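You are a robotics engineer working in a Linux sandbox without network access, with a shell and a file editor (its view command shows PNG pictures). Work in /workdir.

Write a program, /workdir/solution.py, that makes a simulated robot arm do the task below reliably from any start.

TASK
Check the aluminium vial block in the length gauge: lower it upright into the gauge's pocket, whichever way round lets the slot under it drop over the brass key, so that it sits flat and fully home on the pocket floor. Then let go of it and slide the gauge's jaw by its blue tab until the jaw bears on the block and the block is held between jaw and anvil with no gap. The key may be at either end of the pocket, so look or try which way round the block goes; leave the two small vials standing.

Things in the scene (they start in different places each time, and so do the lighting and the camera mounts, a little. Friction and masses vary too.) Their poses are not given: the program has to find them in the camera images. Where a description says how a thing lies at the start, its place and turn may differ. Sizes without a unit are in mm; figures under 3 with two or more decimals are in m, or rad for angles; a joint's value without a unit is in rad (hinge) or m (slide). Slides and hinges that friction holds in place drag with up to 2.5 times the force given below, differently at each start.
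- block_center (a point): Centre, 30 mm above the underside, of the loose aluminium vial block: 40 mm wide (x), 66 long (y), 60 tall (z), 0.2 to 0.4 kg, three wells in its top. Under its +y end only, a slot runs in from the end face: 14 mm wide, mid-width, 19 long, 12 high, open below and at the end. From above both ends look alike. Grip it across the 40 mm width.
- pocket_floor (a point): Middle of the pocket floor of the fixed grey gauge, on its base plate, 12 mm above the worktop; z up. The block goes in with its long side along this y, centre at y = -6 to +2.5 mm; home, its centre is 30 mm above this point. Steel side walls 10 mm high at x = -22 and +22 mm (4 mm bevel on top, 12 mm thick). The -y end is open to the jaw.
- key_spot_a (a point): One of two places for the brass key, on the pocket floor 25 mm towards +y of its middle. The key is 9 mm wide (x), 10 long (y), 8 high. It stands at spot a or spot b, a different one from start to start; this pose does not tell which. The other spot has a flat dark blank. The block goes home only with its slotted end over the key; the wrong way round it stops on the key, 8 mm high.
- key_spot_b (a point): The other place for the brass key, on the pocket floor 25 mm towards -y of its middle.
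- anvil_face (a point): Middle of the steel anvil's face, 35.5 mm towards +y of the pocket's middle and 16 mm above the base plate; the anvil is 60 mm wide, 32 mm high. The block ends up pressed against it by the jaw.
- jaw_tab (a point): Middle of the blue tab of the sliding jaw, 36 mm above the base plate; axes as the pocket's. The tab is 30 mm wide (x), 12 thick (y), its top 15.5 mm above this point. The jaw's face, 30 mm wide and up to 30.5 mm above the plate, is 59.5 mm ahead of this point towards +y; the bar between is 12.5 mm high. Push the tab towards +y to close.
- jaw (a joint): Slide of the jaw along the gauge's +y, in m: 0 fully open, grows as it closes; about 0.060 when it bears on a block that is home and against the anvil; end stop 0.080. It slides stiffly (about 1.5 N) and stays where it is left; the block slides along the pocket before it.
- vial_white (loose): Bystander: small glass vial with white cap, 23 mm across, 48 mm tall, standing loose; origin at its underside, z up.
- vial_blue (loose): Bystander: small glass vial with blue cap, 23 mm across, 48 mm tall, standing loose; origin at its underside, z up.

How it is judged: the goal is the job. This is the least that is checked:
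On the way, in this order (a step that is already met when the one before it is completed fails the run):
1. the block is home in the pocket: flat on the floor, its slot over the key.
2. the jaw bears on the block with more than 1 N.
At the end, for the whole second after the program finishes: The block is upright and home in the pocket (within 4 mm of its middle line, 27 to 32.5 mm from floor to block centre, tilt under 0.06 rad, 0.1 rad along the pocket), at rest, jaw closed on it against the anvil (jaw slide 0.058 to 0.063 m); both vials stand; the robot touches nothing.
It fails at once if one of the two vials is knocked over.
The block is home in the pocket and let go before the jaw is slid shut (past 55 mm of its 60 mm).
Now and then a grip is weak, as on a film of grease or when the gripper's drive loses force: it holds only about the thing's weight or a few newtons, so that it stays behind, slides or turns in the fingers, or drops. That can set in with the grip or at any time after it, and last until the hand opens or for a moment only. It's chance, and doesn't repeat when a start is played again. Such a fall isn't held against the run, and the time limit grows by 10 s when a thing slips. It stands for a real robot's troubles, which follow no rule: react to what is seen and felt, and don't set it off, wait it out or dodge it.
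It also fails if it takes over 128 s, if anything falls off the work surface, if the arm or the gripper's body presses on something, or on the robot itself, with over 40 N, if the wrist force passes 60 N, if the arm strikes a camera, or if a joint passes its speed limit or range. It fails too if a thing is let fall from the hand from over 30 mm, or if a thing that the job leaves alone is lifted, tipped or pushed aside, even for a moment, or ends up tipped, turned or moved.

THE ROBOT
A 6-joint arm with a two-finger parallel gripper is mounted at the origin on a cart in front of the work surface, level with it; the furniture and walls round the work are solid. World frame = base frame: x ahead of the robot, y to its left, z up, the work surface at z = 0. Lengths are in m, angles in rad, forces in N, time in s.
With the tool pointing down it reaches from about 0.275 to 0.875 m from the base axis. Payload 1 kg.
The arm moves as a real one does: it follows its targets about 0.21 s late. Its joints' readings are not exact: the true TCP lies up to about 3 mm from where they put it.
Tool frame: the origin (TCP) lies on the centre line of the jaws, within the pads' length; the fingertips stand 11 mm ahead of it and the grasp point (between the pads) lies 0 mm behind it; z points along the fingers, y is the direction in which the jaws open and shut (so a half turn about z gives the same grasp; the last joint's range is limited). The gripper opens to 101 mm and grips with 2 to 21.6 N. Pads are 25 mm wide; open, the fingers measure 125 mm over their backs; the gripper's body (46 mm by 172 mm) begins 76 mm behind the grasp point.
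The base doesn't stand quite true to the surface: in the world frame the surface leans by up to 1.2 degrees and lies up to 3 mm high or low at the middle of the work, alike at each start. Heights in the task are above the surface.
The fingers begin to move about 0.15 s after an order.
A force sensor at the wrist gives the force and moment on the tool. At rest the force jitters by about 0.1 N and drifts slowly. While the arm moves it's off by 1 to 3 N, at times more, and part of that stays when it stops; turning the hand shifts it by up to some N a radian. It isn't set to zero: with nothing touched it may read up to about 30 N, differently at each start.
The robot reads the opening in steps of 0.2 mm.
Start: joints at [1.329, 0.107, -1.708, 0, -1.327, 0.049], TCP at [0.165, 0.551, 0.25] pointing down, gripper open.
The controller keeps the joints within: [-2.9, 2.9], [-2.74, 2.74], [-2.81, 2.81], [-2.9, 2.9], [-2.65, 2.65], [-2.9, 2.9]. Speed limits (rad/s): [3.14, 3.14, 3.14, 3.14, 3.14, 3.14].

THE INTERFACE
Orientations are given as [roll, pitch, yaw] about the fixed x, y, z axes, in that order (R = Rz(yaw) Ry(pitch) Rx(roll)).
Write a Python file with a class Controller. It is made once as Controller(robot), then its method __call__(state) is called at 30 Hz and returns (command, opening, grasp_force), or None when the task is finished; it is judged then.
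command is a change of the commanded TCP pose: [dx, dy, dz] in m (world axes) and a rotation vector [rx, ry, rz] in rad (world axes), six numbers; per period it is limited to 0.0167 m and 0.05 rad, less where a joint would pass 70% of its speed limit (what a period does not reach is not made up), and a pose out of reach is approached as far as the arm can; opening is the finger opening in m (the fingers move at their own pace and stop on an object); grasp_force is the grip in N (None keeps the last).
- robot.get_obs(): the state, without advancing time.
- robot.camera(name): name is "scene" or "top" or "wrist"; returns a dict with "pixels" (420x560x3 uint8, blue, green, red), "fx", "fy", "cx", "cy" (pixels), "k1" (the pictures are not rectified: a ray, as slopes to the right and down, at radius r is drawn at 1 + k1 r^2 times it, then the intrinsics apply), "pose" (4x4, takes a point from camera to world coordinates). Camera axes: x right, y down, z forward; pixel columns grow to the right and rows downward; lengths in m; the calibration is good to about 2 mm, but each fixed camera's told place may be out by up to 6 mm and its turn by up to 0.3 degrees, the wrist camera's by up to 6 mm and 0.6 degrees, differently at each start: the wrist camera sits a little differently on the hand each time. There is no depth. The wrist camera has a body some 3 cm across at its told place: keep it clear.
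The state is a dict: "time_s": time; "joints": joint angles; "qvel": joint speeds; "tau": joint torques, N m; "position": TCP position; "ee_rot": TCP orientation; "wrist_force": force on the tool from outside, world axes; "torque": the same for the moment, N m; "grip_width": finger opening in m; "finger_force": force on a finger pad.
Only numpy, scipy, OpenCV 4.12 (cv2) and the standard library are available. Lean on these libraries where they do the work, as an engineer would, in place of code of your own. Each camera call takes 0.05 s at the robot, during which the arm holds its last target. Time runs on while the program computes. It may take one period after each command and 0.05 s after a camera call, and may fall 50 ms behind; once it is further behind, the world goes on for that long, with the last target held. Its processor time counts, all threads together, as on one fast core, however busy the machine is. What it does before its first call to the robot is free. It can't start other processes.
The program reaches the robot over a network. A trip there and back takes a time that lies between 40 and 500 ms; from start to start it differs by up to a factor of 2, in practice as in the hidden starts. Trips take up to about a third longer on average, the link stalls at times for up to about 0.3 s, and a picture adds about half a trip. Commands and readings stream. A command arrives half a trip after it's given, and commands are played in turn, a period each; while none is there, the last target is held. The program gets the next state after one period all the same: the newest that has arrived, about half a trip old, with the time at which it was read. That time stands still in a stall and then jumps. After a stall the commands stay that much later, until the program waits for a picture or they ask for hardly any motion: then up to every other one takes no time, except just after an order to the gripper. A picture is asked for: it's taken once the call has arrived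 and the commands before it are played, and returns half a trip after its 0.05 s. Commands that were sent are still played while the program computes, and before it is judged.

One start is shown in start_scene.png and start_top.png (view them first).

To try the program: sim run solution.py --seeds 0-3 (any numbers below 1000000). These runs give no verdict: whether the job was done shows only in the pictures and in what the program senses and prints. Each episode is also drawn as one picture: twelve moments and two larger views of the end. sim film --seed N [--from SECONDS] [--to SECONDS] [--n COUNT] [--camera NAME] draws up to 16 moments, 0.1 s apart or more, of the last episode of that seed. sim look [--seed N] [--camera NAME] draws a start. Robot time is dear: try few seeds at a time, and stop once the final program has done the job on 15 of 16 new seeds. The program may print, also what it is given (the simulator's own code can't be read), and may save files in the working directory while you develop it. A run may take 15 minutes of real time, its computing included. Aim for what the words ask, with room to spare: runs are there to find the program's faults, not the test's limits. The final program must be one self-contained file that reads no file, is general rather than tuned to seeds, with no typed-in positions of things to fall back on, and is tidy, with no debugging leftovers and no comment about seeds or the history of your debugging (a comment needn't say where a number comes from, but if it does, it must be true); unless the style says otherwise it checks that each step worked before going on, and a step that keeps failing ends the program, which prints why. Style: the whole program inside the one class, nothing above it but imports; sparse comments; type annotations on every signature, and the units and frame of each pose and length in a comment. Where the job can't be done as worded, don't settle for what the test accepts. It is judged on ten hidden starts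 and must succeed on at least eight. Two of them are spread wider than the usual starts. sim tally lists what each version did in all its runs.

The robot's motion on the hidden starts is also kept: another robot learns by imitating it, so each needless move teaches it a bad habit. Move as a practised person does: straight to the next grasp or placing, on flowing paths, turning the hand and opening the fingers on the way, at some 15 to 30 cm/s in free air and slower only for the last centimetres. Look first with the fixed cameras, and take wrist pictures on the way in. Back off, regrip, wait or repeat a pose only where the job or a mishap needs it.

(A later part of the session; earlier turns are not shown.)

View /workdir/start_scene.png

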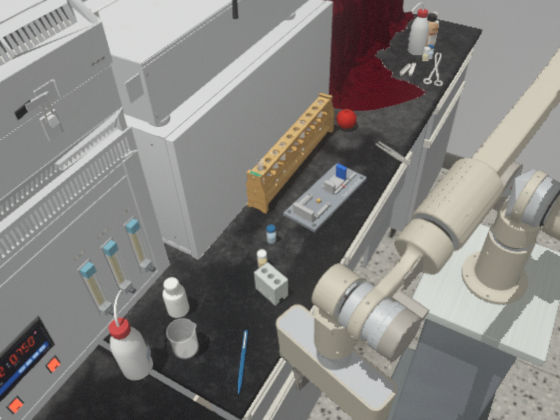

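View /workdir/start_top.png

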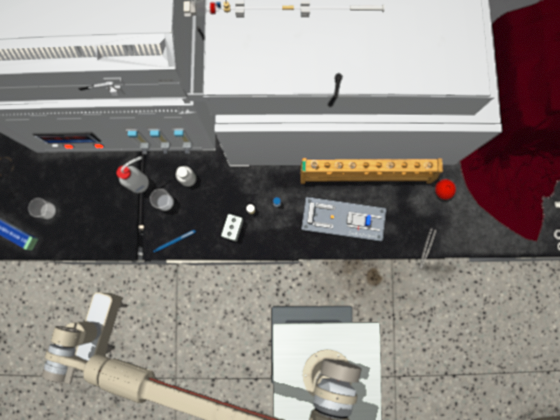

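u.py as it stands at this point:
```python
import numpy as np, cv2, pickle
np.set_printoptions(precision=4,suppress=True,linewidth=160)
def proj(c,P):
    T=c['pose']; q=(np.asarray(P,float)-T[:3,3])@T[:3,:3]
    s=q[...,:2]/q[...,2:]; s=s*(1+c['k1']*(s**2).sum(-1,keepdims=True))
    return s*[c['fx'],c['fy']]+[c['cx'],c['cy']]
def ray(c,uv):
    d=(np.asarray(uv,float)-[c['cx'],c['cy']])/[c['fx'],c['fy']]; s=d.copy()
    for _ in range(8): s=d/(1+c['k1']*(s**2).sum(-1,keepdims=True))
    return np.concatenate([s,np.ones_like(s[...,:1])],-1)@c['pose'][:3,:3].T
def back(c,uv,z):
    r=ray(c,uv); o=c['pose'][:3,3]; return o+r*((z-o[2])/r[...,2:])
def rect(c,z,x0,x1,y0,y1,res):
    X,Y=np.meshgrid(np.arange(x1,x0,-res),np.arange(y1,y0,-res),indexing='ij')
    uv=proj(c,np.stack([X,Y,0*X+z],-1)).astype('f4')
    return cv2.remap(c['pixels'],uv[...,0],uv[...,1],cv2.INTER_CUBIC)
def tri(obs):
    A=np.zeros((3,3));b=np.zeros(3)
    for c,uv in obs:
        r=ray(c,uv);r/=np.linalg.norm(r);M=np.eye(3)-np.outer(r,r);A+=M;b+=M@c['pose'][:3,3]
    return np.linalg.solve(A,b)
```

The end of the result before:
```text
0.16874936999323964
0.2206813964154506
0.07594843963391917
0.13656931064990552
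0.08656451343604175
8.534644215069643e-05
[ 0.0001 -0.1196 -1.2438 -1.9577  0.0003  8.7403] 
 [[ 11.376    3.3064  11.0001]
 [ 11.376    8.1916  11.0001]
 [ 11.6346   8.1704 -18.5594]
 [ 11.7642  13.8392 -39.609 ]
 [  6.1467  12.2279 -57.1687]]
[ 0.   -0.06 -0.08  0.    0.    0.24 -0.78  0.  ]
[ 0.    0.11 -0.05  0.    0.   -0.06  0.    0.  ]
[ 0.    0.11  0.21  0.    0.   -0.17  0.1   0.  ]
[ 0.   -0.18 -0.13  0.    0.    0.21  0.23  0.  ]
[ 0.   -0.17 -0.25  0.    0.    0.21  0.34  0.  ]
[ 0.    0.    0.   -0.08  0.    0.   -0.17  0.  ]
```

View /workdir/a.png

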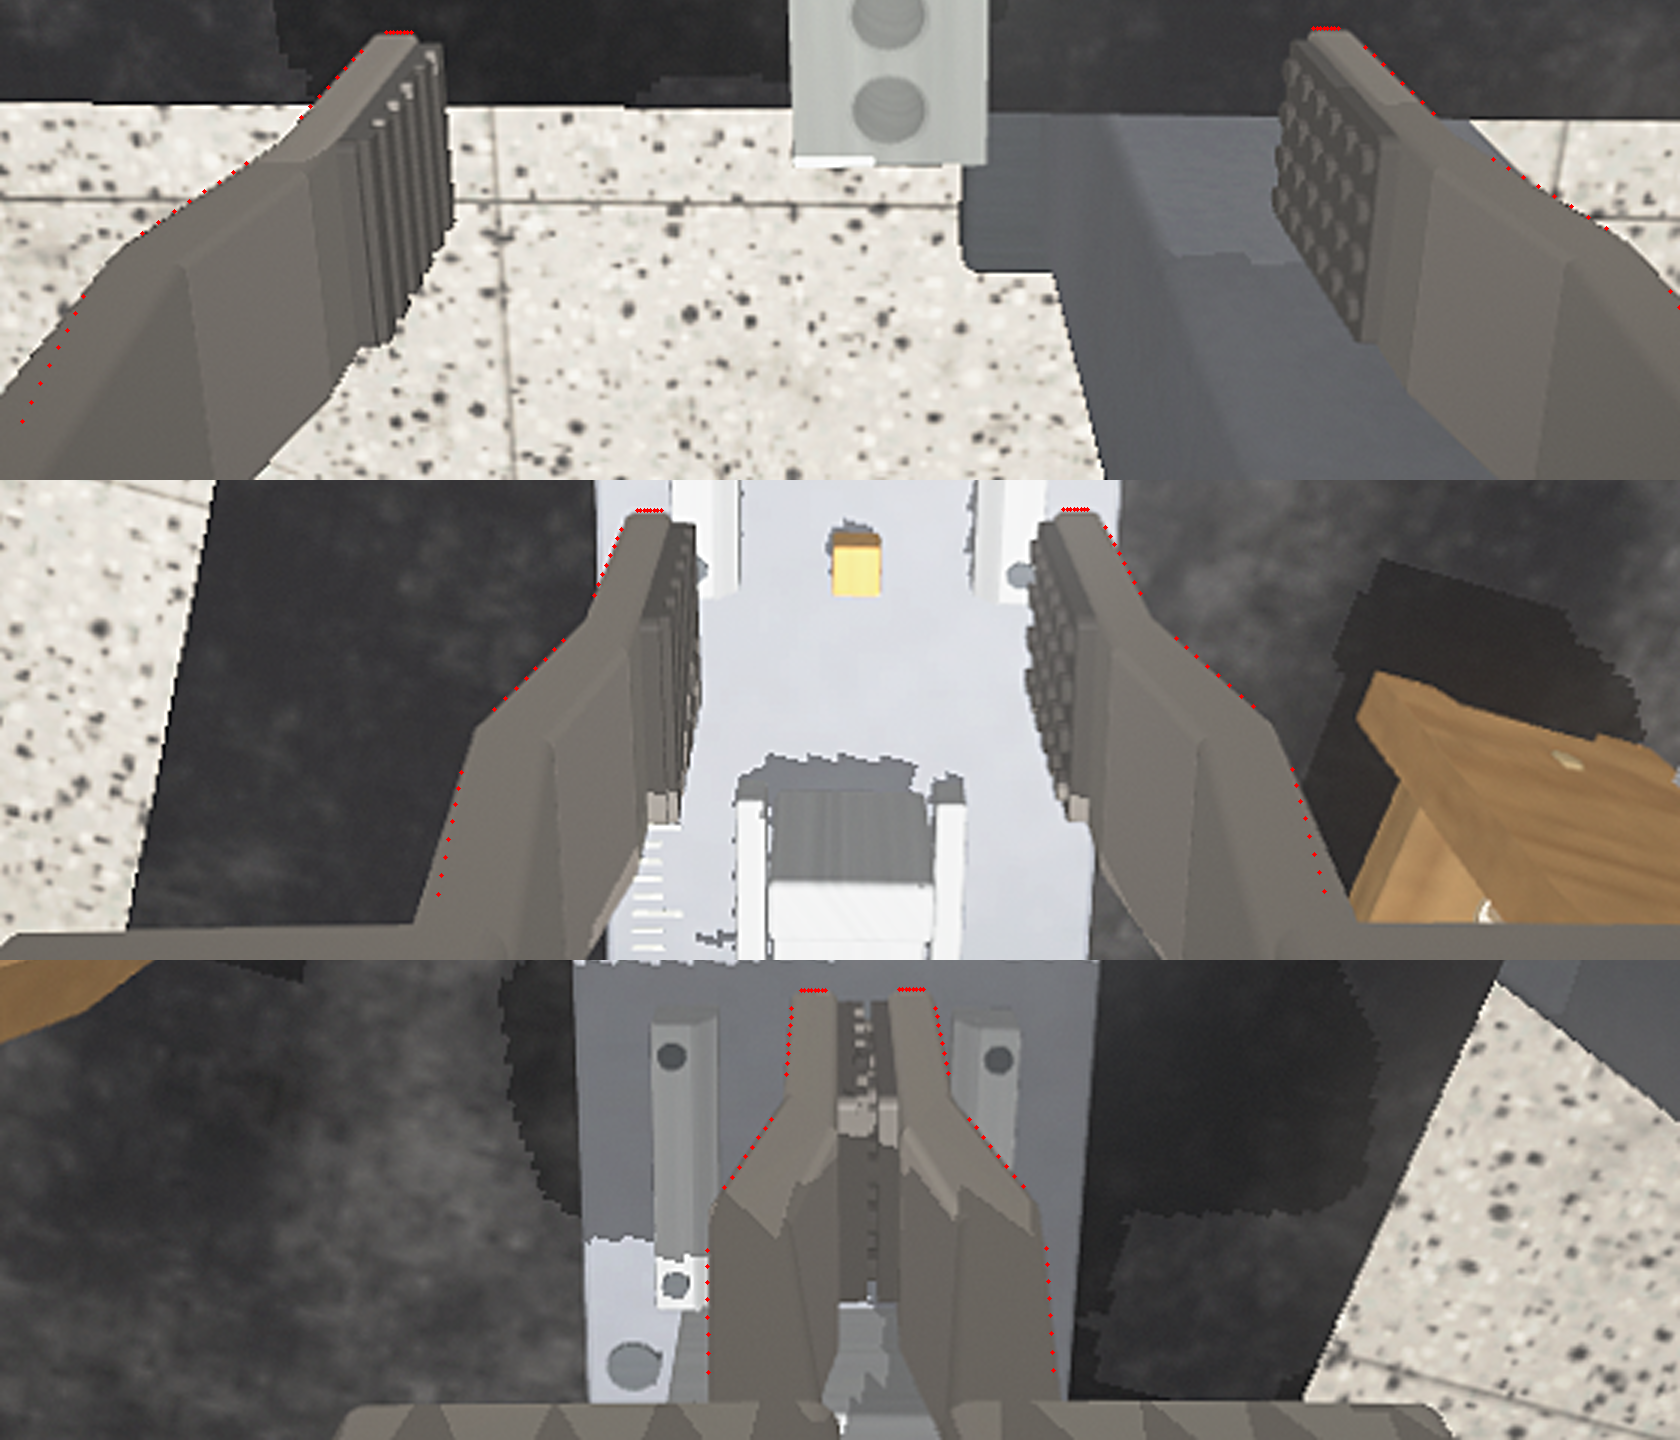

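```bash
cd /workdir; cat > solution.py <<'E'
from collections.abc import Generator
from typing import Any

import cv2
import numpy as np
from scipy.spatial.transform import Rotation


class Controller:
    """Seats the vial block over the gauge's key and slides the jaw shut on it.

    Lengths are in m, angles in rad, forces in N. A pose is a 4x4 matrix that takes a thing's own
    frame to the world frame, unless a comment names another. The block's frame is at the middle of
    its underside, the gauge's at the middle of the pocket floor. A target is a TCP pose as [x, y, z,
    lean about x, lean about y, yaw], world frame. A twist is [shift, rotation vector] in a thing's own
    frame. An outline has rows of [point, tangent], and a solid [low corner, high corner], in that frame.
    """

    Steps = Generator[np.ndarray, None, Any]

    PERIOD = 1 / 30  # s
    START = np.array([0.165, 0.551, 0.25, 0.0, 0.0, 1.28])  # target
    FREE_SPEED, NEAR_SPEED, TOUCH_SPEED = 0.27, 0.11, 0.025  # m/s
    TURN_SPEED = 1.4  # rad/s
    WRIST_RANGE = 2.8  # rad, usable range of the last joint
    HAND_X_LIMIT = 0.630  # m, world: keeps the hand clear of the furniture behind the bench
    BENCH = (0.29, 0.68, -0.45, 0.66)  # m, world: x and y ranges that are searched
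    # Wrist camera as told, pose in the tool frame, m.
    TOLD_MOUNT = np.array([[-0.0012, -0.9650, -0.2622, 0.0692],
                           [1.0000, -0.0009, -0.0013, -0.0058],
                           [0.0010, -0.2622, 0.9650, -0.1363],
                           [0.0, 0.0, 0.0, 1.0]])
    DOWN = np.diag([1.0, -1.0, -1.0])

    BLOCK = np.array([[-0.020, -0.033, 0.0], [0.020, 0.033, 0.060]])  # solid, m
    ANVIL = np.array([[-0.030, 0.0355, 0.0], [0.030, 0.0475, 0.032]])  # solid, m, gauge frame
    PLATE_HEIGHT = 0.012  # m above the worktop
    SEAT_Y = -0.002  # m, gauge frame: where the block's centre is set down
    TAB_SHUT_Y = -0.090  # m, gauge frame: the tab's middle with the jaw on the block
    TAB_TO_TCP = 0.0178  # m, from the tab's middle to the TCP while the fingers push it
    GRIP_HEIGHT = 0.043  # m, TCP above the block's underside
    LOW_CARRY, HIGH_CARRY = 0.080, 0.118  # m, block's underside above the worktop
    OPEN, SHUT = 0.058, 0.006  # m, finger openings
    GRIP_FORCE = 20.0  # N
    TRIES = 5

    def __init__(self, robot: Any) -> None:
        cv2.setNumThreads(1)
        self.robot = robot
        self.state: dict = {}
        self.target = self.START.copy()
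        self.opening = 0.1  # m
        self.mount = self.TOLD_MOUNT.copy()  # wrist camera's pose in the tool frame
        self.mount_known = False
        self.block, self.gauge = np.eye(4), np.eye(4)  # poses; the block's +y is its slotted end once seen
        self.in_hand = np.eye(4)  # block's pose in the tool frame
        self.key_side = 1  # sign of the key's y in the gauge frame
        self.tab_y = 0.0  # m, gauge frame
        self.clearance = np.zeros((1, 1), np.float32)  # m to the nearest clutter, on a grid over BENCH
        self.block_top, self.block_edges = self._block_outlines()
        self.plate_edges, self.gauge_edges = self._gauge_outlines()
        self.steps = self._job()

    def __call__(self, state: dict) -> tuple[np.ndarray, float, float] | None:
        self.state = state
        try:
            command = next(self.steps)
        except StopIteration:
            return None
        except RuntimeError as error:
            print(f"Stopped: {error}")
            return None
        return command, self.opening, self.GRIP_FORCE

    # ---- The job ----

    def _job(self) -> Steps:
        self._survey()
        for _ in range(self.TRIES):
            yield from self._pick()
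            if (yield from self._carry()) and (yield from self._seat()):
                yield from self._shut_jaw()
                print("Block home, jaw shut on it.")
                return
            yield from self._recover()
        raise RuntimeError(f"the block did not go home in {self.TRIES} tries")

    def _survey(self) -> None:
        """Finds the gauge, its key and tab, the block and the clutter with the top camera."""
        shot = self._shoot("top")
        gauge, score = self._sweep(shot, self.plate_edges, self.PLATE_HEIGHT, self.BENCH, 0.003, 4)
        if score < 0.4:
            raise RuntimeError("the gauge is not in the top picture")
        gauge, _ = self._fit(shot, self.plate_edges, gauge, [0.01, 0.01, 1e-4, 1e-4, 1e-4, 0.1], 3)
        ys = np.arange(-0.165, -0.085, 0.001)  # m, gauge frame: the tab's travel
        line = np.column_stack([0 * ys, ys, 0 * ys + 0.048])
        ends = [gauge, gauge @ self._pose([0, -0.122, 0, 0, 0, np.pi])]
        blues = [self._colours(shot, end, line) @ [1, 0, -1] for end in ends]
        way = int(blues[1].max() > blues[0].max())
        if blues[way].max() < 40:
            raise RuntimeError("the jaw's blue tab is not in the top picture")
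        self.gauge = ends[way]
        self.tab_y = float(ys[blues[way] > 0.6 * blues[way].max()].mean())
        spots = [self._patch((-0.004, 0.004), (y - 0.005, y + 0.005), (0.006, 0.006)) for y in (0.025, -0.025)]
        brass = [(self._colours(shot, self.gauge, spot) @ [-1, 0, 1]).max() for spot in spots]
        self.key_side = 1 if brass[0] > brass[1] else -1

        self.block, score = self._sweep(shot, self.block_top, 0.0, self.BENCH, 0.002, 6, skip_gauge=True)
        if score < 0.4:
            raise RuntimeError("the block is not in the top picture")
        self._map_clutter(shot)

    def _pick(self) -> Steps:
        """Goes to the block, looks at it and its end face on the way in, and grips it."""
        grasp, opening = self._grasp()
        above = grasp @ self._pose([0.022, 0, -0.087, 0, 0, 0])
        above[0, 3] -= self._overreach(above)
        self.opening = opening
        yield from self._move([(self._to_target(above), self.FREE_SPEED)], blend=0.5)
        yield from self._hold(0.1)
        shot = self._shoot("wrist")
        hand = self._hand_solids(shot["tcp"], opening)
        offsets = self._grid(x=(0.024, 0.0015), y=(0.024, 0.0015))
        rough = self._search(shot, self.block_edges, self.block, offsets, hand + [(self.block, self.BLOCK)])
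        block, quality = self._fit(shot, self.block_edges, rough, [0.005, 0.005, 0.005, 0.02, 0.02, 0.1], 7,
                                   hand, self.BLOCK)
        if quality < 0.45:
            raise RuntimeError("the wrist camera does not see the block standing where it was found")
        self.block = self._slot_forward(shot, block)

        grasp, self.opening = self._grasp()
        over = grasp @ self._pose([0, 0, -0.04, 0, 0, 0])
        yield from self._move([(self._to_target(over), 0.18), (self._to_target(grasp), self.NEAR_SPEED)])
        self.opening = 0.0
        yield from self._hold(0.3 + (opening - 0.04) / 0.1)
        self.in_hand = np.linalg.inv(grasp) @ self.block
        self.in_hand[1, 3] = 0.0

    def _carry(self) -> Steps:
        """Takes the block to just above the pocket, slot towards the key. False if it is lost."""
        hover = self._seat_pose(self.LOW_CARRY - self.PLATE_HEIGHT) @ np.linalg.inv(self.in_hand)
        camera_over_jaw = hover[:3, 0] @ self.gauge[:3, 1] < 0
        hover[:3, 3] += self.gauge[:3, 1] * (0.02 if camera_over_jaw else 0.0)
        start, end = self.target.copy(), self._to_target(hover)
        way, clear = self._route(start[:2], end[:2])
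        height = (self.LOW_CARRY if clear else self.HIGH_CARRY) + self.GRIP_HEIGHT  # m, TCP, world
        legs = np.linspace(start, end, len(way))
        legs[:, :2] = way
        legs[:-1, 2] = max(height, end[2])
        for leg in legs:
            leg[0] -= self._overreach(self._to_pose(leg))
        yield from self._move([(leg, self.FREE_SPEED * 0.9) for leg in legs], stop=self._dropped)
        if self._dropped():
            print("The block slipped out of the hand.")
            return False
        yield from self._hold(0.1)
        return True

    def _seat(self) -> Steps:
        """Lines the block up with the pocket, lowers it and lets go. False if it is not home."""
        if not self._measure_held(self._shoot("wrist"), wide=True):
            print("The block is not in the hand over the gauge.")
            return False
        held = np.linalg.inv(self.in_hand)
        over, near, home = (self._to_target(self._seat_pose(z) @ held) for z in (0.042, 0.011, -0.0005))
        self.rest_force = self._force_along(self.gauge[:3, 2])
        yield from self._move([(over, 0.14), (near, self.NEAR_SPEED), (home, self.TOUCH_SPEED)],
                              blend=0.27, stop=self._blocked_below)
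        yield from self._hold(0.2)
        if not self._measure_held(self._shoot("wrist"), wide=True):
            print("The block left the hand on the way down.")
            return False
        seated = np.linalg.inv(self.gauge) @ self.block
        x, y, z = seated[:3, 3]
        if abs(x) < 0.003 and -0.007 < y < 0.004 and z < 0.003 and seated[2, 2] > np.cos(0.05):
            self.opening = self.OPEN
            yield from self._hold(0.3)
            return True
        print(f"The block is not home: {z * 1000:.1f} mm above the floor.")
        return False

    def _shut_jaw(self) -> Steps:
        """Swings over the tab, closing the fingers, and pushes it until the block stops the jaw."""
        behind = self.tab_y - self.TAB_TO_TCP - 0.011  # m, gauge frame, as are the other ys
        shut = self.TAB_SHUT_Y - self.TAB_TO_TCP
        ahead = self.gauge[:3, 1]
        self.rest_force = None
        yield from self._move([(self._over_gauge(-0.06, 0.075), 0.2),
                               (self._over_gauge(behind - 0.004, 0.075), 0.22),
                               (self._over_gauge(behind, 0.047), 0.12),
                               (self._over_gauge(behind, 0.047), 0.12),
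                               (self._over_gauge(shut - 0.008, 0.047), 0.08),
                               (self._over_gauge(shut - 0.001, 0.047), self.TOUCH_SPEED)],
                              blend=0.2, stop=self._close_past_block)
        yield from self._move([(self._over_gauge(shut + 0.006, 0.047), 0.005)], blend=0.0, stop=self._jaw_bears)
        yield from self._hold(1.0)
        yield from self._move([(self._over_gauge(shut - 0.012, 0.055), 0.08),
                               (self._over_gauge(shut - 0.016, 0.10), 0.18)], blend=0.27)

    def _recover(self) -> Steps:
        raise RuntimeError("no recovery")
        yield

    # ---- Planning ----

    def _seat_pose(self, height: float) -> np.ndarray:
        """The block's pose with its slot towards the key, height m above its seat."""
        return self.gauge @ self._pose([0, self.SEAT_Y, height, 0, 0, 0 if self.key_side > 0 else np.pi])

    def _over_gauge(self, y: float, z: float) -> np.ndarray:
        """Target on the gauge's middle line at y and z (m, gauge frame), the hand keeping its way round."""
        side = np.sign(self._to_pose(self.target)[:3, 0] @ self.gauge[:3, 1])
        pose = self.gauge @ self._pose([0, y, z, 0, 0, side * np.pi / 2])
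        pose[:3, :3] = pose[:3, :3] @ self.DOWN
        return self._to_target(pose)

    def _grasp(self) -> tuple[np.ndarray, float]:
        """The TCP pose across the block's width that needs the least turning, and the opening (m) for it."""
        options = []
        for turn in (np.pi / 2, -np.pi / 2):
            pose = self.block @ self._pose([0, 0, self.GRIP_HEIGHT, 0, 0, turn])
            pose[:3, :3] = pose[:3, :3] @ self.DOWN
            target = self._to_target(pose)
            wrist = abs(np.arctan2(target[1], target[0]) - target[5])
            cost = abs(target[5] - self.target[5]) + 0.5 * abs(target[5]) + 100 * self._overreach(pose)
            if self.mount_known and abs(target[5] - self.target[5]) < 0.5:
                cost -= 2.0
            options.append((cost + 100 * (wrist > self.WRIST_RANGE), pose))
        pose = options[int(options[1][0] < options[0][0])][1]
        # Near the furniture the hand comes down off centre, and the closing fingers draw the block in.
        shift = pose[0, :3] * -self._overreach(pose)  # m, tool frame
        shift = np.clip(shift, [-0.012, -0.022, 0], [0.012, 0.022, 0])
        return pose @ self._pose([*shift, 0, 0, 0]), min(0.1, self.OPEN + 2 * abs(shift[1]))

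    def _overreach(self, tcp: np.ndarray) -> float:
        """How far (m) the gripper's body or its camera would pass HAND_X_LIMIT at this TCP pose."""
        body = self._patch((-0.023, 0.023), (-0.086, 0.086), (-0.14, -0.076), 2)  # m, tool frame
        camera = self._apply(tcp, self.mount[:3, 3])[0] + 0.02
        return max(0.0, max(self._apply(tcp, body)[:, 0].max(), camera) - self.HAND_X_LIMIT)

    def _route(self, start: np.ndarray, end: np.ndarray) -> tuple[np.ndarray, bool]:
        """The flattest arc (xy, m, world) that passes beside the clutter, and whether it is clear of it."""
        share = np.linspace(0, 1, 25)[:, None]
        across = (end - start)[::-1] * [1, -1]
        best = (np.inf, share, False)
        for bow in np.linspace(-0.35, 0.35, 29):
            way = start + share * (end - start) + 4 * share * (1 - share) * bow * across
            cells = np.clip((way - self.BENCH[::2]) / 0.003, 0, np.array(self.clearance.shape) - 1).astype(int)
            room = self.clearance[cells[:, 0], cells[:, 1]]
            length = np.linalg.norm(np.diff(way, axis=0), axis=1).sum()
            cost = length * (1 + 150 * np.maximum(0.055 - room, 0).mean())
            if cost < best[0]:
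                best = (cost, way[::3], bool(room.min() > 0.05))
        return best[1], best[2]

    def _map_clutter(self, shot: dict) -> None:
        """Marks all that is lighter than the worktop, other than the block and the gauge."""
        picture, points = self._flatten(shot, 0.03, self.BENCH, 0.003)
        light = picture.max(axis=2)
        worktop = cv2.morphologyEx(light, cv2.MORPH_OPEN, np.ones((25, 25), np.uint8))
        clutter = (light - worktop > 55) | (light > 125)
        local = self._apply(np.linalg.inv(self.block), points)
        clutter &= (np.abs(local[..., :2]) > [0.034, 0.047]).any(axis=-1) & ~self._on_plate(points, 0.016)
        self.clearance = 0.003 * cv2.distanceTransform((~clutter).astype(np.uint8), cv2.DIST_L2, 5)

    def _on_plate(self, points: np.ndarray, margin: float) -> np.ndarray:
        """Which points (m, world) lie over the gauge's plate, grown by margin m."""
        local = self._apply(np.linalg.inv(self.gauge), points)[..., :2]
        return (np.abs(local - [0, -0.061]) < np.array([0.05, 0.122]) + margin).all(axis=-1)

    # ---- Motion and touch ----

    def _move(self, legs: list[tuple[np.ndarray, float]], blend: float = 0.4, stop: Any = None) -> Steps:
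        """Flows through (target, m/s) legs, rounding corners over blend s; ends early once stop() is true."""
        knots = np.array([self.target] + [target for target, _ in legs])
        spans = np.diff(knots, axis=0)
        times = np.maximum(np.linalg.norm(spans[:, :3], axis=1) / [speed for _, speed in legs],
                           np.linalg.norm(spans[:, 3:], axis=1) / self.TURN_SPEED)
        times = np.r_[0, np.cumsum(np.maximum(times, 0.1))]
        window = max(1, round(blend / self.PERIOD))
        ticks = np.arange(2 - window, np.ceil(times[-1] / self.PERIOD) + window) * self.PERIOD
        path = [np.convolve(np.interp(ticks, times, axis), np.ones(window) / window, "valid") for axis in knots.T]
        for target in np.transpose(path):
            if stop is not None and stop():
                return
            turn = self._to_pose(target)[:3, :3] @ self._to_pose(self.target)[:3, :3].T
            command = np.r_[target[:3] - self.target[:3], Rotation.from_matrix(turn).as_rotvec()]
            self.target = target
            yield command

    def _hold(self, seconds: float) -> Steps:
        for _ in range(round(seconds / self.PERIOD)):
            yield np.zeros(6)

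    def _force_along(self, axis: np.ndarray) -> float:
        return float(np.asarray(self.state["wrist_force"]) @ axis)

    def _dropped(self) -> bool:
        return self.state["grip_width"] < 0.033

    def _blocked_below(self) -> bool:
        return self._dropped() or self._force_along(self.gauge[:3, 2]) - self.rest_force > 10

    def _close_past_block(self) -> bool:
        if self._apply(np.linalg.inv(self.gauge), self.target[:3])[1] < -0.06:
            self.opening = self.SHUT
        if self.rest_force is None:
            self.rest_force = self._force_along(self.gauge[:3, 1])
        return False

    def _jaw_bears(self) -> bool:
        return self.rest_force - self._force_along(self.gauge[:3, 1]) > 12

    # ---- Vision ----

    def _shoot(self, name: str) -> dict:
        """A picture; from the wrist it has the corrected camera pose and the TCP pose ("tcp") of its moment."""
        shot = dict(self.robot.camera(name))
        shot["pose"] = np.asarray(shot["pose"])
        shot["image"] = cv2.GaussianBlur(shot["pixels"].astype(np.float32), (0, 0), 0.7)
        if name == "wrist":
            shot["tcp"] = shot["pose"] @ np.linalg.inv(self.TOLD_MOUNT)
            shot["field"] = self._edge_field(shot["image"], 1.6, 1.2)
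            self.state = self.robot.get_obs()
            if not self.mount_known:
                self._calibrate_mount(shot)
            shot["pose"] = shot["tcp"] @ self.mount
        return shot

    def _calibrate_mount(self, shot: dict) -> None:
        """Corrects the wrist camera's mount from where it sees the fingers."""
        # A finger's outline as the camera sees it: m, tool frame, with y from the pad's face.
        finger = np.array([[11.4, 3.3, 11], [11.4, 8.2, 11], [11.6, 8.2, -18.5], [11.8, 13.8, -39.6],
                           [12, 13.8, -55]]) / 1000 + [0, self.state["grip_width"] / 2, 0]
        edges = np.vstack([self._polyline(part * [1, side, 1], spacing)
                           for side in (1, -1) for part, spacing in ((finger[:2], 0.0005), (finger[1:], 0.002))])
        offsets = self._grid(x=(0.009, 0.00075), y=(0.009, 0.00075), z=(0.006, 0.003))
        rough = self._search(shot, edges, shot["tcp"], offsets, [])
        seen, quality = self._fit(shot, edges, rough, [0.003, 0.003, 0.004, 0.001, 0.001, 0.01], 4)
        if quality > 0.5:
            self.mount = np.linalg.inv(seen) @ shot["pose"]
        self.mount_known = True

    def _slot_forward(self, shot: dict, block: np.ndarray) -> np.ndarray:
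        """The block's pose with +y at the slotted end, going by the end face that the camera sees."""
        end = np.sign(self._apply(np.linalg.inv(block), shot["pose"][:3, 3])[1])
        shades = [np.median(self._colours(shot, block, self._patch(xs, (end * 0.033,) * 2, (0.004, 0.008))))
                  for xs in ((-0.004, 0.004), (-0.016, -0.011), (0.011, 0.016))]
        slot_seen = shades[0] < 0.78 * min(shades[1:])
        return block if slot_seen == (end > 0) else block @ self._pose([0, 0, 0, 0, 0, np.pi])

    def _measure_held(self, shot: dict, wide: bool) -> bool:
        """Measures the held block and the gauge in one picture, so that the camera's errors cancel."""
        if self._dropped():
            return False
        hand = self._hand_solids(shot["tcp"], 0.04)
        raised = self._pose([0, 0, self.GRIP_HEIGHT, 0, 0, 0])
        block = shot["tcp"] @ self.in_hand
        slips = self._grid(y=(0.006, 0.002), z=(0.018, 0.002), rx=(0.42, 0.035)) - [0, 0, 0.012, 0, 0, 0]
        rough = self._search(shot, self.block_edges, block, slips, hand + [(block, self.BLOCK)], raised)
        block, quality = self._fit(shot, self.block_edges, rough, [0.002, 0.004, 0.004, 0.05, 0.01, 0.015], 5,
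                                   hand, self.BLOCK)
        if quality < 0.45:
            return False
        self.block, self.in_hand = block, np.linalg.inv(shot["tcp"]) @ block
        self._measure_gauge(shot, hand + [(block, self.BLOCK + [[-0.002], [0.002]])])
        return True

    def _measure_gauge(self, shot: dict, solids: list) -> None:
        offsets = self._grid(x=(0.021, 0.0015), y=(0.021, 0.0015))
        rough = self._search(shot, self.gauge_edges, self.gauge, offsets, solids + [(self.gauge, self.ANVIL)])
        gauge, quality = self._fit(shot, self.gauge_edges, rough, [0.004, 0.004, 0.005, 0.015, 0.015, 0.03], 7,
                                   solids, self.ANVIL)
        if quality < 0.45:
            raise RuntimeError("the wrist camera does not see the gauge where it was found")
        self.gauge = gauge

    def _sweep(self, shot: dict, edges: np.ndarray, base: float, area: tuple, cell: float, step_deg: int,
               skip_gauge: bool = False) -> tuple[np.ndarray, float]:
        """Best pose and score of a flat outline whose frame is at height base; area and cell in m, world."""
        picture, points = self._flatten(shot, base + edges[0, 2], area, cell)
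        field = self._edge_field(picture, 0.8, 8.0 if "tcp" not in shot else 3.0)
        centre = edges[:, :3].mean(axis=0) * [1, 1, 0]
        half = int(np.linalg.norm(edges[:, :2] - centre[:2], axis=1).max() / cell) + 2
        field = cv2.copyMakeBorder(field, half, half, half, half, cv2.BORDER_CONSTANT)
        allowed = ~self._on_plate(points, 0.01) if skip_gauge else np.ones(points.shape[:2], bool)
        best, best_score = np.eye(4), -1.0
        for yaw in np.radians(np.arange(0, 180, step_deg)):
            pose = self._pose([0, 0, 0, 0, 0, yaw])
            cells = np.round((edges[:, :3] - centre) @ pose[:2, :3].T / cell).astype(int) + half
            tangent = edges[:, 3:] @ pose[:2, :3].T
            normal = 2 * np.arctan2(-tangent[:, 1], tangent[:, 0])
            kernel = np.zeros((2 * half + 1, 2 * half + 1, 2), np.float32)
            np.add.at(kernel, (cells[:, 0], cells[:, 1]), np.column_stack([np.cos(normal), np.sin(normal)]))
            scores = cv2.matchTemplate(field, kernel, cv2.TM_CCORR) * allowed / len(edges)
            _, score, _, (column, row) = cv2.minMaxLoc(scores)
            if score > best_score:
                pose[:3, 3] = [*points[row, column, :2], base] - pose[:3, :3] @ centre
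                best, best_score = pose, score
        return best, best_score

    def _search(self, shot: dict, edges: np.ndarray, pose: np.ndarray, twists: np.ndarray, solids: list,
                pivot: np.ndarray = np.eye(4)) -> np.ndarray:
        """Of the twists about pivot (a pose in the thing's frame), the pose that best lays the outline on edges."""
        edges = edges[self._visible(shot, self._apply(pose, edges[:, :3]), solids)]
        edges = edges[::max(1, len(edges) // 80)]
        _, normals = self._trace(shot, edges, pose)
        angle = 2 * np.arctan2(normals[:, 1], normals[:, 0])
        poses = pose @ pivot @ self._pose(twists) @ np.linalg.inv(pivot)
        points = edges[:, :3] @ poses[:, :3, :3].transpose(0, 2, 1) + poses[:, None, :3, 3]
        field = self._sample(shot["field"], self._project(shot, points))
        return poses[np.argmax(field[..., 0] @ np.cos(angle) + field[..., 1] @ np.sin(angle))]

    def _fit(self, shot: dict, edges: np.ndarray, prior: np.ndarray, spread: list[float], reach: int,
             solids: list | None = None, body: np.ndarray | None = None) -> tuple[np.ndarray, float]:
        """Refines a pose, trusted to a twist of spread, on the edges within reach pixels of its outline.

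        Returns the pose and the share of the visible outline that lies on an edge.
        """
        twist, quality = np.zeros(6), 0.0
        for radius in (reach, reach, (reach + 2) // 2, (reach + 2) // 2, 2, 2):
            pose = prior @ self._pose(twist)
            hiding = (solids or []) + ([] if body is None else [(pose, body)])
            seen = edges[self._visible(shot, self._apply(pose, edges[:, :3]), hiding)]
            if len(seen) < 20:
                return prior, 0.0
            pixels, normals = self._trace(shot, seen, pose)
            gaps, found = self._nearest_edges(shot, pixels, normals, radius)
            nudged = [self._project(shot, self._apply(prior @ self._pose(twist + nudge), seen[:, :3]))
                      for nudge in 1e-5 * np.eye(6)]
            slopes = ((np.array(nudged) - pixels) * normals).sum(axis=2).T / 1e-5
            step = np.zeros(6)
            for _ in range(4):
                weights = found / np.sqrt(1 + ((gaps - slopes @ step) / (0.25 * radius)) ** 2)
                step = np.linalg.lstsq(np.vstack([slopes * weights[:, None], np.diag(np.reciprocal(spread))]),
                                       np.r_[gaps * weights, -twist / spread], rcond=None)[0]
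            twist = twist + step
            quality = float(np.mean(found & (np.abs(gaps - slopes @ step) < 1.0)))
        return prior @ self._pose(twist), quality

    def _nearest_edges(self, shot: dict, pixels: np.ndarray, normals: np.ndarray,
                       radius: int) -> tuple[np.ndarray, np.ndarray]:
        """Distance in pixels along each normal to the likeliest edge, and whether there is one."""
        steps = np.arange(-radius - 1, radius + 1.1, 0.5)
        lines = pixels[:, None] + steps[:, None] * normals[:, None]
        along = (normals[:, ::-1] * [1, -1])[:, None]
        profile = sum(self._sample(shot["image"], lines + side * along) for side in (-1, 0, 1)) / 3
        slope = np.linalg.norm(profile[:, 2:] - profile[:, :-2], axis=2) / np.sqrt(3)
        left, middle, right = slope[:, :-2], slope[:, 1:-1], slope[:, 2:]
        peaks = (middle >= left) & (middle > right) & (middle > 2.5)
        likeness = peaks * np.sqrt(np.minimum(middle, 30)) * np.exp(-0.5 * (steps[2:-2] / radius) ** 2)
        pick = np.arange(len(pixels)), likeness.argmax(axis=1)
        bend = np.maximum(2 * middle[pick] - left[pick] - right[pick], 1e-6)
        return steps[2:-2][pick[1]] + np.clip(0.25 * (right[pick] - left[pick]) / bend, -0.5, 0.5), peaks[pick]

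    def _visible(self, shot: dict, points: np.ndarray, solids: list) -> np.ndarray:
        """Which points (m, world) are in the picture and not behind one of the (pose, solid) pairs."""
        pixels = self._project(shot, points)
        visible = ((pixels > 4) & (pixels < [555, 398])).all(axis=1)
        for pose, solid in solids:
            inward = np.linalg.inv(pose)
            eye = self._apply(inward, shot["pose"][:3, 3])
            rays = self._apply(inward, points) - eye + 1e-12
            hits = (solid + [[3e-4], [-3e-4]] - eye)[:, None] / rays
            entry, leave = hits.min(axis=0).max(axis=1), hits.max(axis=0).min(axis=1)
            visible &= ~((entry < leave) & (entry < 1) & (leave > 0))
        return visible

    def _hand_solids(self, tcp: np.ndarray, opening: float) -> list:
        """(pose, solid) pairs round the fingers at this opening (m)."""
        finger = np.array([[-0.014, opening / 2 - 0.001, -0.08], [0.014, opening / 2 + 0.015, 0.013]])
        return [(tcp, finger), (tcp, np.sort(finger * [1, -1, 1], axis=0))]

    def _trace(self, shot: dict, edges: np.ndarray, pose: np.ndarray) -> tuple[np.ndarray, np.ndarray]:
        """Pixels of an outline at a pose, and its unit normals in the picture."""
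        pixels = self._project(shot, self._apply(pose, edges[:, :3]))
        tangents = self._project(shot, self._apply(pose, edges[:, :3] + 1e-4 * edges[:, 3:])) - pixels
        return pixels, tangents[:, ::-1] * [1, -1] / np.linalg.norm(tangents, axis=1, keepdims=True)

    def _flatten(self, shot: dict, height: float, area: tuple, cell: float) -> tuple[np.ndarray, np.ndarray]:
        """The picture on a level grid (rows along x), and the grid's points; all in m, world."""
        x, y = np.meshgrid(np.arange(area[0], area[1], cell), np.arange(area[2], area[3], cell), indexing="ij")
        points = np.stack([x, y, np.full_like(x, height)], axis=-1)
        return self._sample(shot["image"], self._project(shot, points)), points

    def _colours(self, shot: dict, pose: np.ndarray, points: np.ndarray) -> np.ndarray:
        """Blue, green and red at points (m) given in the frame of pose."""
        return self._sample(shot["image"], self._project(shot, self._apply(pose, points))[None])[0]

    def _project(self, shot: dict, points: np.ndarray) -> np.ndarray:
        """Pixels of points (m, world)."""
        local = self._apply(np.linalg.inv(shot["pose"]), points)
        slopes = local[..., :2] / local[..., 2:]
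        slopes *= 1 + shot["k1"] * (slopes[..., :1] ** 2 + slopes[..., 1:] ** 2)
        return slopes * [shot["fx"], shot["fy"]] + [shot["cx"], shot["cy"]]

    @staticmethod
    def _sample(image: np.ndarray, pixels: np.ndarray) -> np.ndarray:
        return cv2.remap(image, pixels.astype(np.float32), None, cv2.INTER_LINEAR, borderMode=cv2.BORDER_REPLICATE)

    @staticmethod
    def _edge_field(image: np.ndarray, blur: float, knee: float) -> np.ndarray:
        """Cosine and sine of twice the gradient's angle, fading for slopes under knee levels a pixel."""
        smooth = cv2.GaussianBlur(image, (0, 0), blur)
        gx, gy = cv2.Sobel(smooth, -1, 1, 0, scale=0.125), cv2.Sobel(smooth, -1, 0, 1, scale=0.125)
        mean = np.full((1, 3), 1 / 3)
        xx, yy, xy = (cv2.transform(product, mean) for product in (gx * gx, gy * gy, gx * gy))
        total = xx + yy + knee ** 2
        return cv2.merge([(xx - yy) / total, 2 * xy / total])

    # ---- Geometry ----

    def _block_outlines(self) -> tuple[np.ndarray, np.ndarray]:
        """The block's top with its wells, and that with its other edges (m, block frame)."""
        top = [self._rectangle(0.020, -0.033, 0.033, 0.060, 0.002)]
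        top += [self._ring([0, y, 0.060], 0.0073, 16) for y in (-0.0208, 0, 0.0208)]
        lower = np.array([[0.020, 0.033, 0.060], [0.020, 0.033, 0], [0.009, 0.033, 0]])
        rest = [self._polyline(lower * [x, y, 1], 0.003) for x in (1, -1) for y in (1, -1)]
        rest += [self._polyline(np.array([[x, -0.033, 0], [x, 0.033, 0]]), 0.004) for x in (0.020, -0.020)]
        return np.vstack(top), np.vstack(top + rest)

    def _gauge_outlines(self) -> tuple[np.ndarray, np.ndarray]:
        """The plate's rim, and that with its screws, walls, rails and anvil (m, gauge frame)."""
        plate = self._rectangle(0.050, -0.183, 0.061, 0.0, 0.003)
        parts = [plate, self._rectangle(0.030, 0.0355, 0.0475, 0.032, 0.004)]
        for side in (1, -1):
            parts += [self._ring([side * 0.040, y, 0.001], 0.0055, 16) for y in (0.050, -0.172)]
            parts += [self._ring([side * 0.030, y, 0.0112], 0.0027, 12) for y in (0.024, -0.024)]
            wall = np.array([[0.026, 0.030, 0.01], [0.034, 0.030, 0.01], [0.034, -0.030, 0.01], [0.026, -0.030, 0.01]])
            rail = np.array([[0.016, -0.073, 0.008], [0.022, -0.073, 0.008], [0.022, -0.165, 0.008]])
            parts += [self._polyline(wall * [side, 1, 1], 0.004), self._polyline(rail * [side, 1, 1], 0.004)]
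        return plate, np.vstack(parts)

    def _rectangle(self, half_width: float, y0: float, y1: float, z: float, spacing: float) -> np.ndarray:
        corners = [[half_width, y0, z], [half_width, y1, z], [-half_width, y1, z], [-half_width, y0, z]]
        return self._polyline(np.array(corners + corners[:1]), spacing)

    @staticmethod
    def _polyline(corners: np.ndarray, spacing: float) -> np.ndarray:
        rows = []
        for start, span in zip(corners, np.diff(corners, axis=0)):
            length = np.linalg.norm(span)
            shares = np.linspace(0, 1, max(3, round(length / spacing) + 1))[1:-1]
            rows += [np.r_[start + share * span, span / length] for share in shares]
        return np.array(rows)

    @staticmethod
    def _ring(centre: list[float], radius: float, count: int) -> np.ndarray:
        angles = np.linspace(0, 2 * np.pi, count, endpoint=False)
        cos, sin, zero = np.cos(angles), np.sin(angles), np.zeros(count)
        return np.column_stack([centre + radius * np.column_stack([cos, sin, zero]), -sin, cos, zero])

    @staticmethod
    def _patch(xs: tuple, ys: tuple, zs: tuple, count: int = 4) -> np.ndarray:
        """Points spread over a box given by its x, y and z ranges (m)."""
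        return np.stack(np.meshgrid(*(np.linspace(*span, count) for span in (xs, ys, zs))), axis=-1).reshape(-1, 3)

    @staticmethod
    def _grid(**spans: tuple[float, float]) -> np.ndarray:
        """Twists on a grid; each named axis is given as (half range, step)."""
        axes = [np.arange(-spans[name][0], spans[name][0] + 1e-9, spans[name][1]) if name in spans else [0.0]
                for name in ("x", "y", "z", "rx", "ry", "rz")]
        return np.stack(np.meshgrid(*axes), axis=-1).reshape(-1, 6)

    @staticmethod
    def _pose(twists: np.ndarray | list[float]) -> np.ndarray:
        twists = np.asarray(twists, float)
        poses = np.zeros(twists.shape[:-1] + (4, 4))
        poses[..., :3, :3] = Rotation.from_rotvec(twists[..., 3:]).as_matrix()
        poses[..., :3, 3], poses[..., 3, 3] = twists[..., :3], 1.0
        return poses

    @staticmethod
    def _apply(pose: np.ndarray, points: np.ndarray) -> np.ndarray:
        return points @ pose[:3, :3].T + pose[:3, 3]

    def _to_pose(self, target: np.ndarray) -> np.ndarray:
        pose = self._pose([*target[:5], 0]) @ self._pose([0, 0, 0, 0, 0, target[5]])
        pose[:3, :3] = pose[:3, :3] @ self.DOWN
        return pose

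    def _to_target(self, pose: np.ndarray) -> np.ndarray:
        """The target of a TCP pose, its yaw wound so that the last joint is nearest its middle."""
        up = -pose[:3, 2]
        lean = np.cross([0, 0, 1], up) / np.sinc(np.arccos(np.clip(up[2], -1, 1)) / np.pi)
        ahead = Rotation.from_rotvec(-lean).apply(pose[:3, 0])
        bearing = np.arctan2(pose[1, 3], pose[0, 3])
        yaw = bearing + (np.arctan2(ahead[1], ahead[0]) - bearing + np.pi) % (2 * np.pi) - np.pi
        return np.r_[pose[:3, 3], lean[:2], yaw]
E
cat > t_top.py <<'E'
from u import *
import time,sys
from solution import Controller
D=pickle.load(open('d/start_0.pkl','rb'))
class R:
    def camera(s,n): return dict(D['top'],pixels=s.im)
class C(Controller):
    def _sweep(s,*a,**k):
        r=super()._sweep(*a,**k); s.sc.append(round(r[1],2)); return r
O=[]
a,b=int(sys.argv[1]),int(sys.argv[2])
for i in range(a,b):
    r=R();r.im=cv2.imread(f'L/top_{i}.png');c=C(r);c.sc=[];t=time.process_time()
    try:c._survey()
    except RuntimeError as e: print(e)
    dt=time.process_time()-t
    way,clear=c._route(c.block[:2,3],c.gauge[:2,3])
    print(i,c.sc,round(dt,2),c.block[:2,3],c.gauge[:2,3],round(c.tab_y+.15,3),c.key_side,clear)
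    sh=r.camera(0);im=cv2.resize(r.im,None,fx=2,fy=2)
    def dots(P,col,rad=1):
        for p in proj(sh,P): cv2.circle(im,tuple((p*2+.5).round().astype(int)),rad,col,-1)
    ij=np.argwhere(c.clearance==0)[::3];dots(np.c_[ij*.003+c.BENCH[::2],np.full(len(ij),.03)],(255,0,255),0)
    dots(c._apply(c.block,c.block_top[::3,:3]),(0,0,255));dots(c._apply(c.gauge,c.plate_edges[::3,:3]),(0,255,0))
    dots(c._apply(c.gauge,np.array([[0.012,.025*c.key_side,.008],[0,c.tab_y,.05]])),(0,0,255),2)
    dots(np.c_[way,np.full(len(way),.03)],(0,255,0) if clear else (0,255,255),2)
    O.append(im[280:560,230:860])
cv2.imwrite('a.png',np.vstack([np.hstack(O[i:i+3]) for i in range(0,len(O),3)]))
E
python3 t_top.py 18 36; python3 t_top.py 0 18
```

View /workdir/a.png

```text
18 [0.89, 0.81] 0.56 [0.448 0.396] [ 0.4745 -0.0859] 0.008 1 True
19 [0.9, 0.7] 0.57 [0.45  0.338] [0.4381 0.0373] 0.016 1 True
20 [0.85, 0.82] 0.59 [0.378 0.17 ] [ 0.4464 -0.063 ] 0.016 1 True
21 [0.91, 0.77] 0.59 [0.418 0.294] [ 0.4121 -0.04  ] 0.014 1 True
22 [0.94, 0.72] 0.58 [0.388 0.14 ] [ 0.4294 -0.0592] 0.014 1 True
23 [0.89, 0.81] 0.55 [0.554 0.29 ] [0.4362 0.0686] 0.004 -1 True
24 [0.92, 0.79] 0.56 [0.44  0.248] [0.4836 0.0322] 0.019 -1 True
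25 [0.84, 0.83] 0.57 [0.516 0.27 ] [0.445  0.0354] 0.016 -1 True
26 [0.87, 0.68] 0.57 [0.41  0.136] [ 0.454  -0.0904] 0.007 1 True
27 [0.91, 0.79] 0.56 [0.458 0.352] [ 0.4873 -0.0693] 0.018 -1 True
28 [0.92, 0.82] 0.56 [0.432 0.484] [0.4614 0.016 ] 0.019 -1 False
29 [0.88, 0.69] 0.56 [0.47  0.334] [0.4229 0.0828] 0.025 -1 True
30 [0.88, 0.81] 0.6 [0.396 0.218] [0.4538 0.0074] 0.007 1 True
31 [0.91, 0.83] 0.56 [0.48  0.306] [ 0.4446 -0.0303] 0.025 -1 True
32 [0.92, 0.67] 0.53 [0.49  0.158] [0.442  0.0078] 0.024 1 True
33 [0.91, 0.8] 0.56 [0.412 0.248] [ 0.3802 -0.0968] 0.013 -1 True
34 [0.88, 0.72] 0.54 [0.448 0.308] [0.4104 0.1297] 0.019 1 True
35 [0.87, 0.79] 0.53 [0.486 0.176] [ 0.4096 -0.0475] 0.009 1 True
0 [0.85, 0.81] 0.61 [0.45  0.288] [ 0.4501 -0.1037] 0.013 -1 True
1 [0.89, 0.74] 0.53 [0.388 0.284] [0.4539 0.1027] 0.018 -1 True
2 [0.9, 0.83] 0.54 [0.5   0.338] [0.4532 0.0331] 0.024 -1 True
3 [0.91, 0.7] 0.54 [0.406 0.346] [0.455  0.0173] 0.017 -1 True
4 [0.91, 0.7] 0.53 [0.458 0.28 ] [0.4418 0.097 ] 0.013 -1 True
5 [0.92, 0.66] 0.55 [0.358 0.316] [ 0.4072 -0.064 ] 0.024 1 False
6 [0.89, 0.75] 0.55 [0.452 0.292] [0.4545 0.0549] 0.016 1 True
7 [0.89, 0.61] 0.54 [0.386 0.174] [ 0.4396 -0.0154] 0.013 -1 True
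8 [0.9, 0.65] 0.55 [0.368 0.214] [0.416  0.1025] 0.007 1 True
9 [0.92, 0.85] 0.52 [0.54  0.234] [ 0.4594 -0.0472] 0.024 1 True
10 [0.9, 0.68] 0.53 [0.406 0.24 ] [ 0.4883 -0.0619] 0.012 -1 True
11 [0.82, 0.81] 0.56 [0.386 0.138] [ 0.3825 -0.0237] 0.014 1 True
12 [0.92, 0.7] 0.55 [0.468 0.33 ] [0.4376 0.0927] 0.024 -1 True
13 [0.9, 0.73] 0.51 [0.504 0.312] [ 0.4282 -0.1023] 0.027 -1 True
14 [0.9, 0.75] 0.52 [0.404 0.316] [ 0.3988 -0.0479] 0.001 1 True
15 [0.91, 0.69] 0.52 [0.416 0.172] [ 0.4351 -0.0424] 0.018 1 True
16 [0.88, 0.82] 0.52 [0.506 0.382] [ 0.4697 -0.0345] 0.013 -1 False
17 [0.9, 0.84] 0.51 [0.528 0.344] [ 0.4085 -0.0846] 0.022 1 True
```

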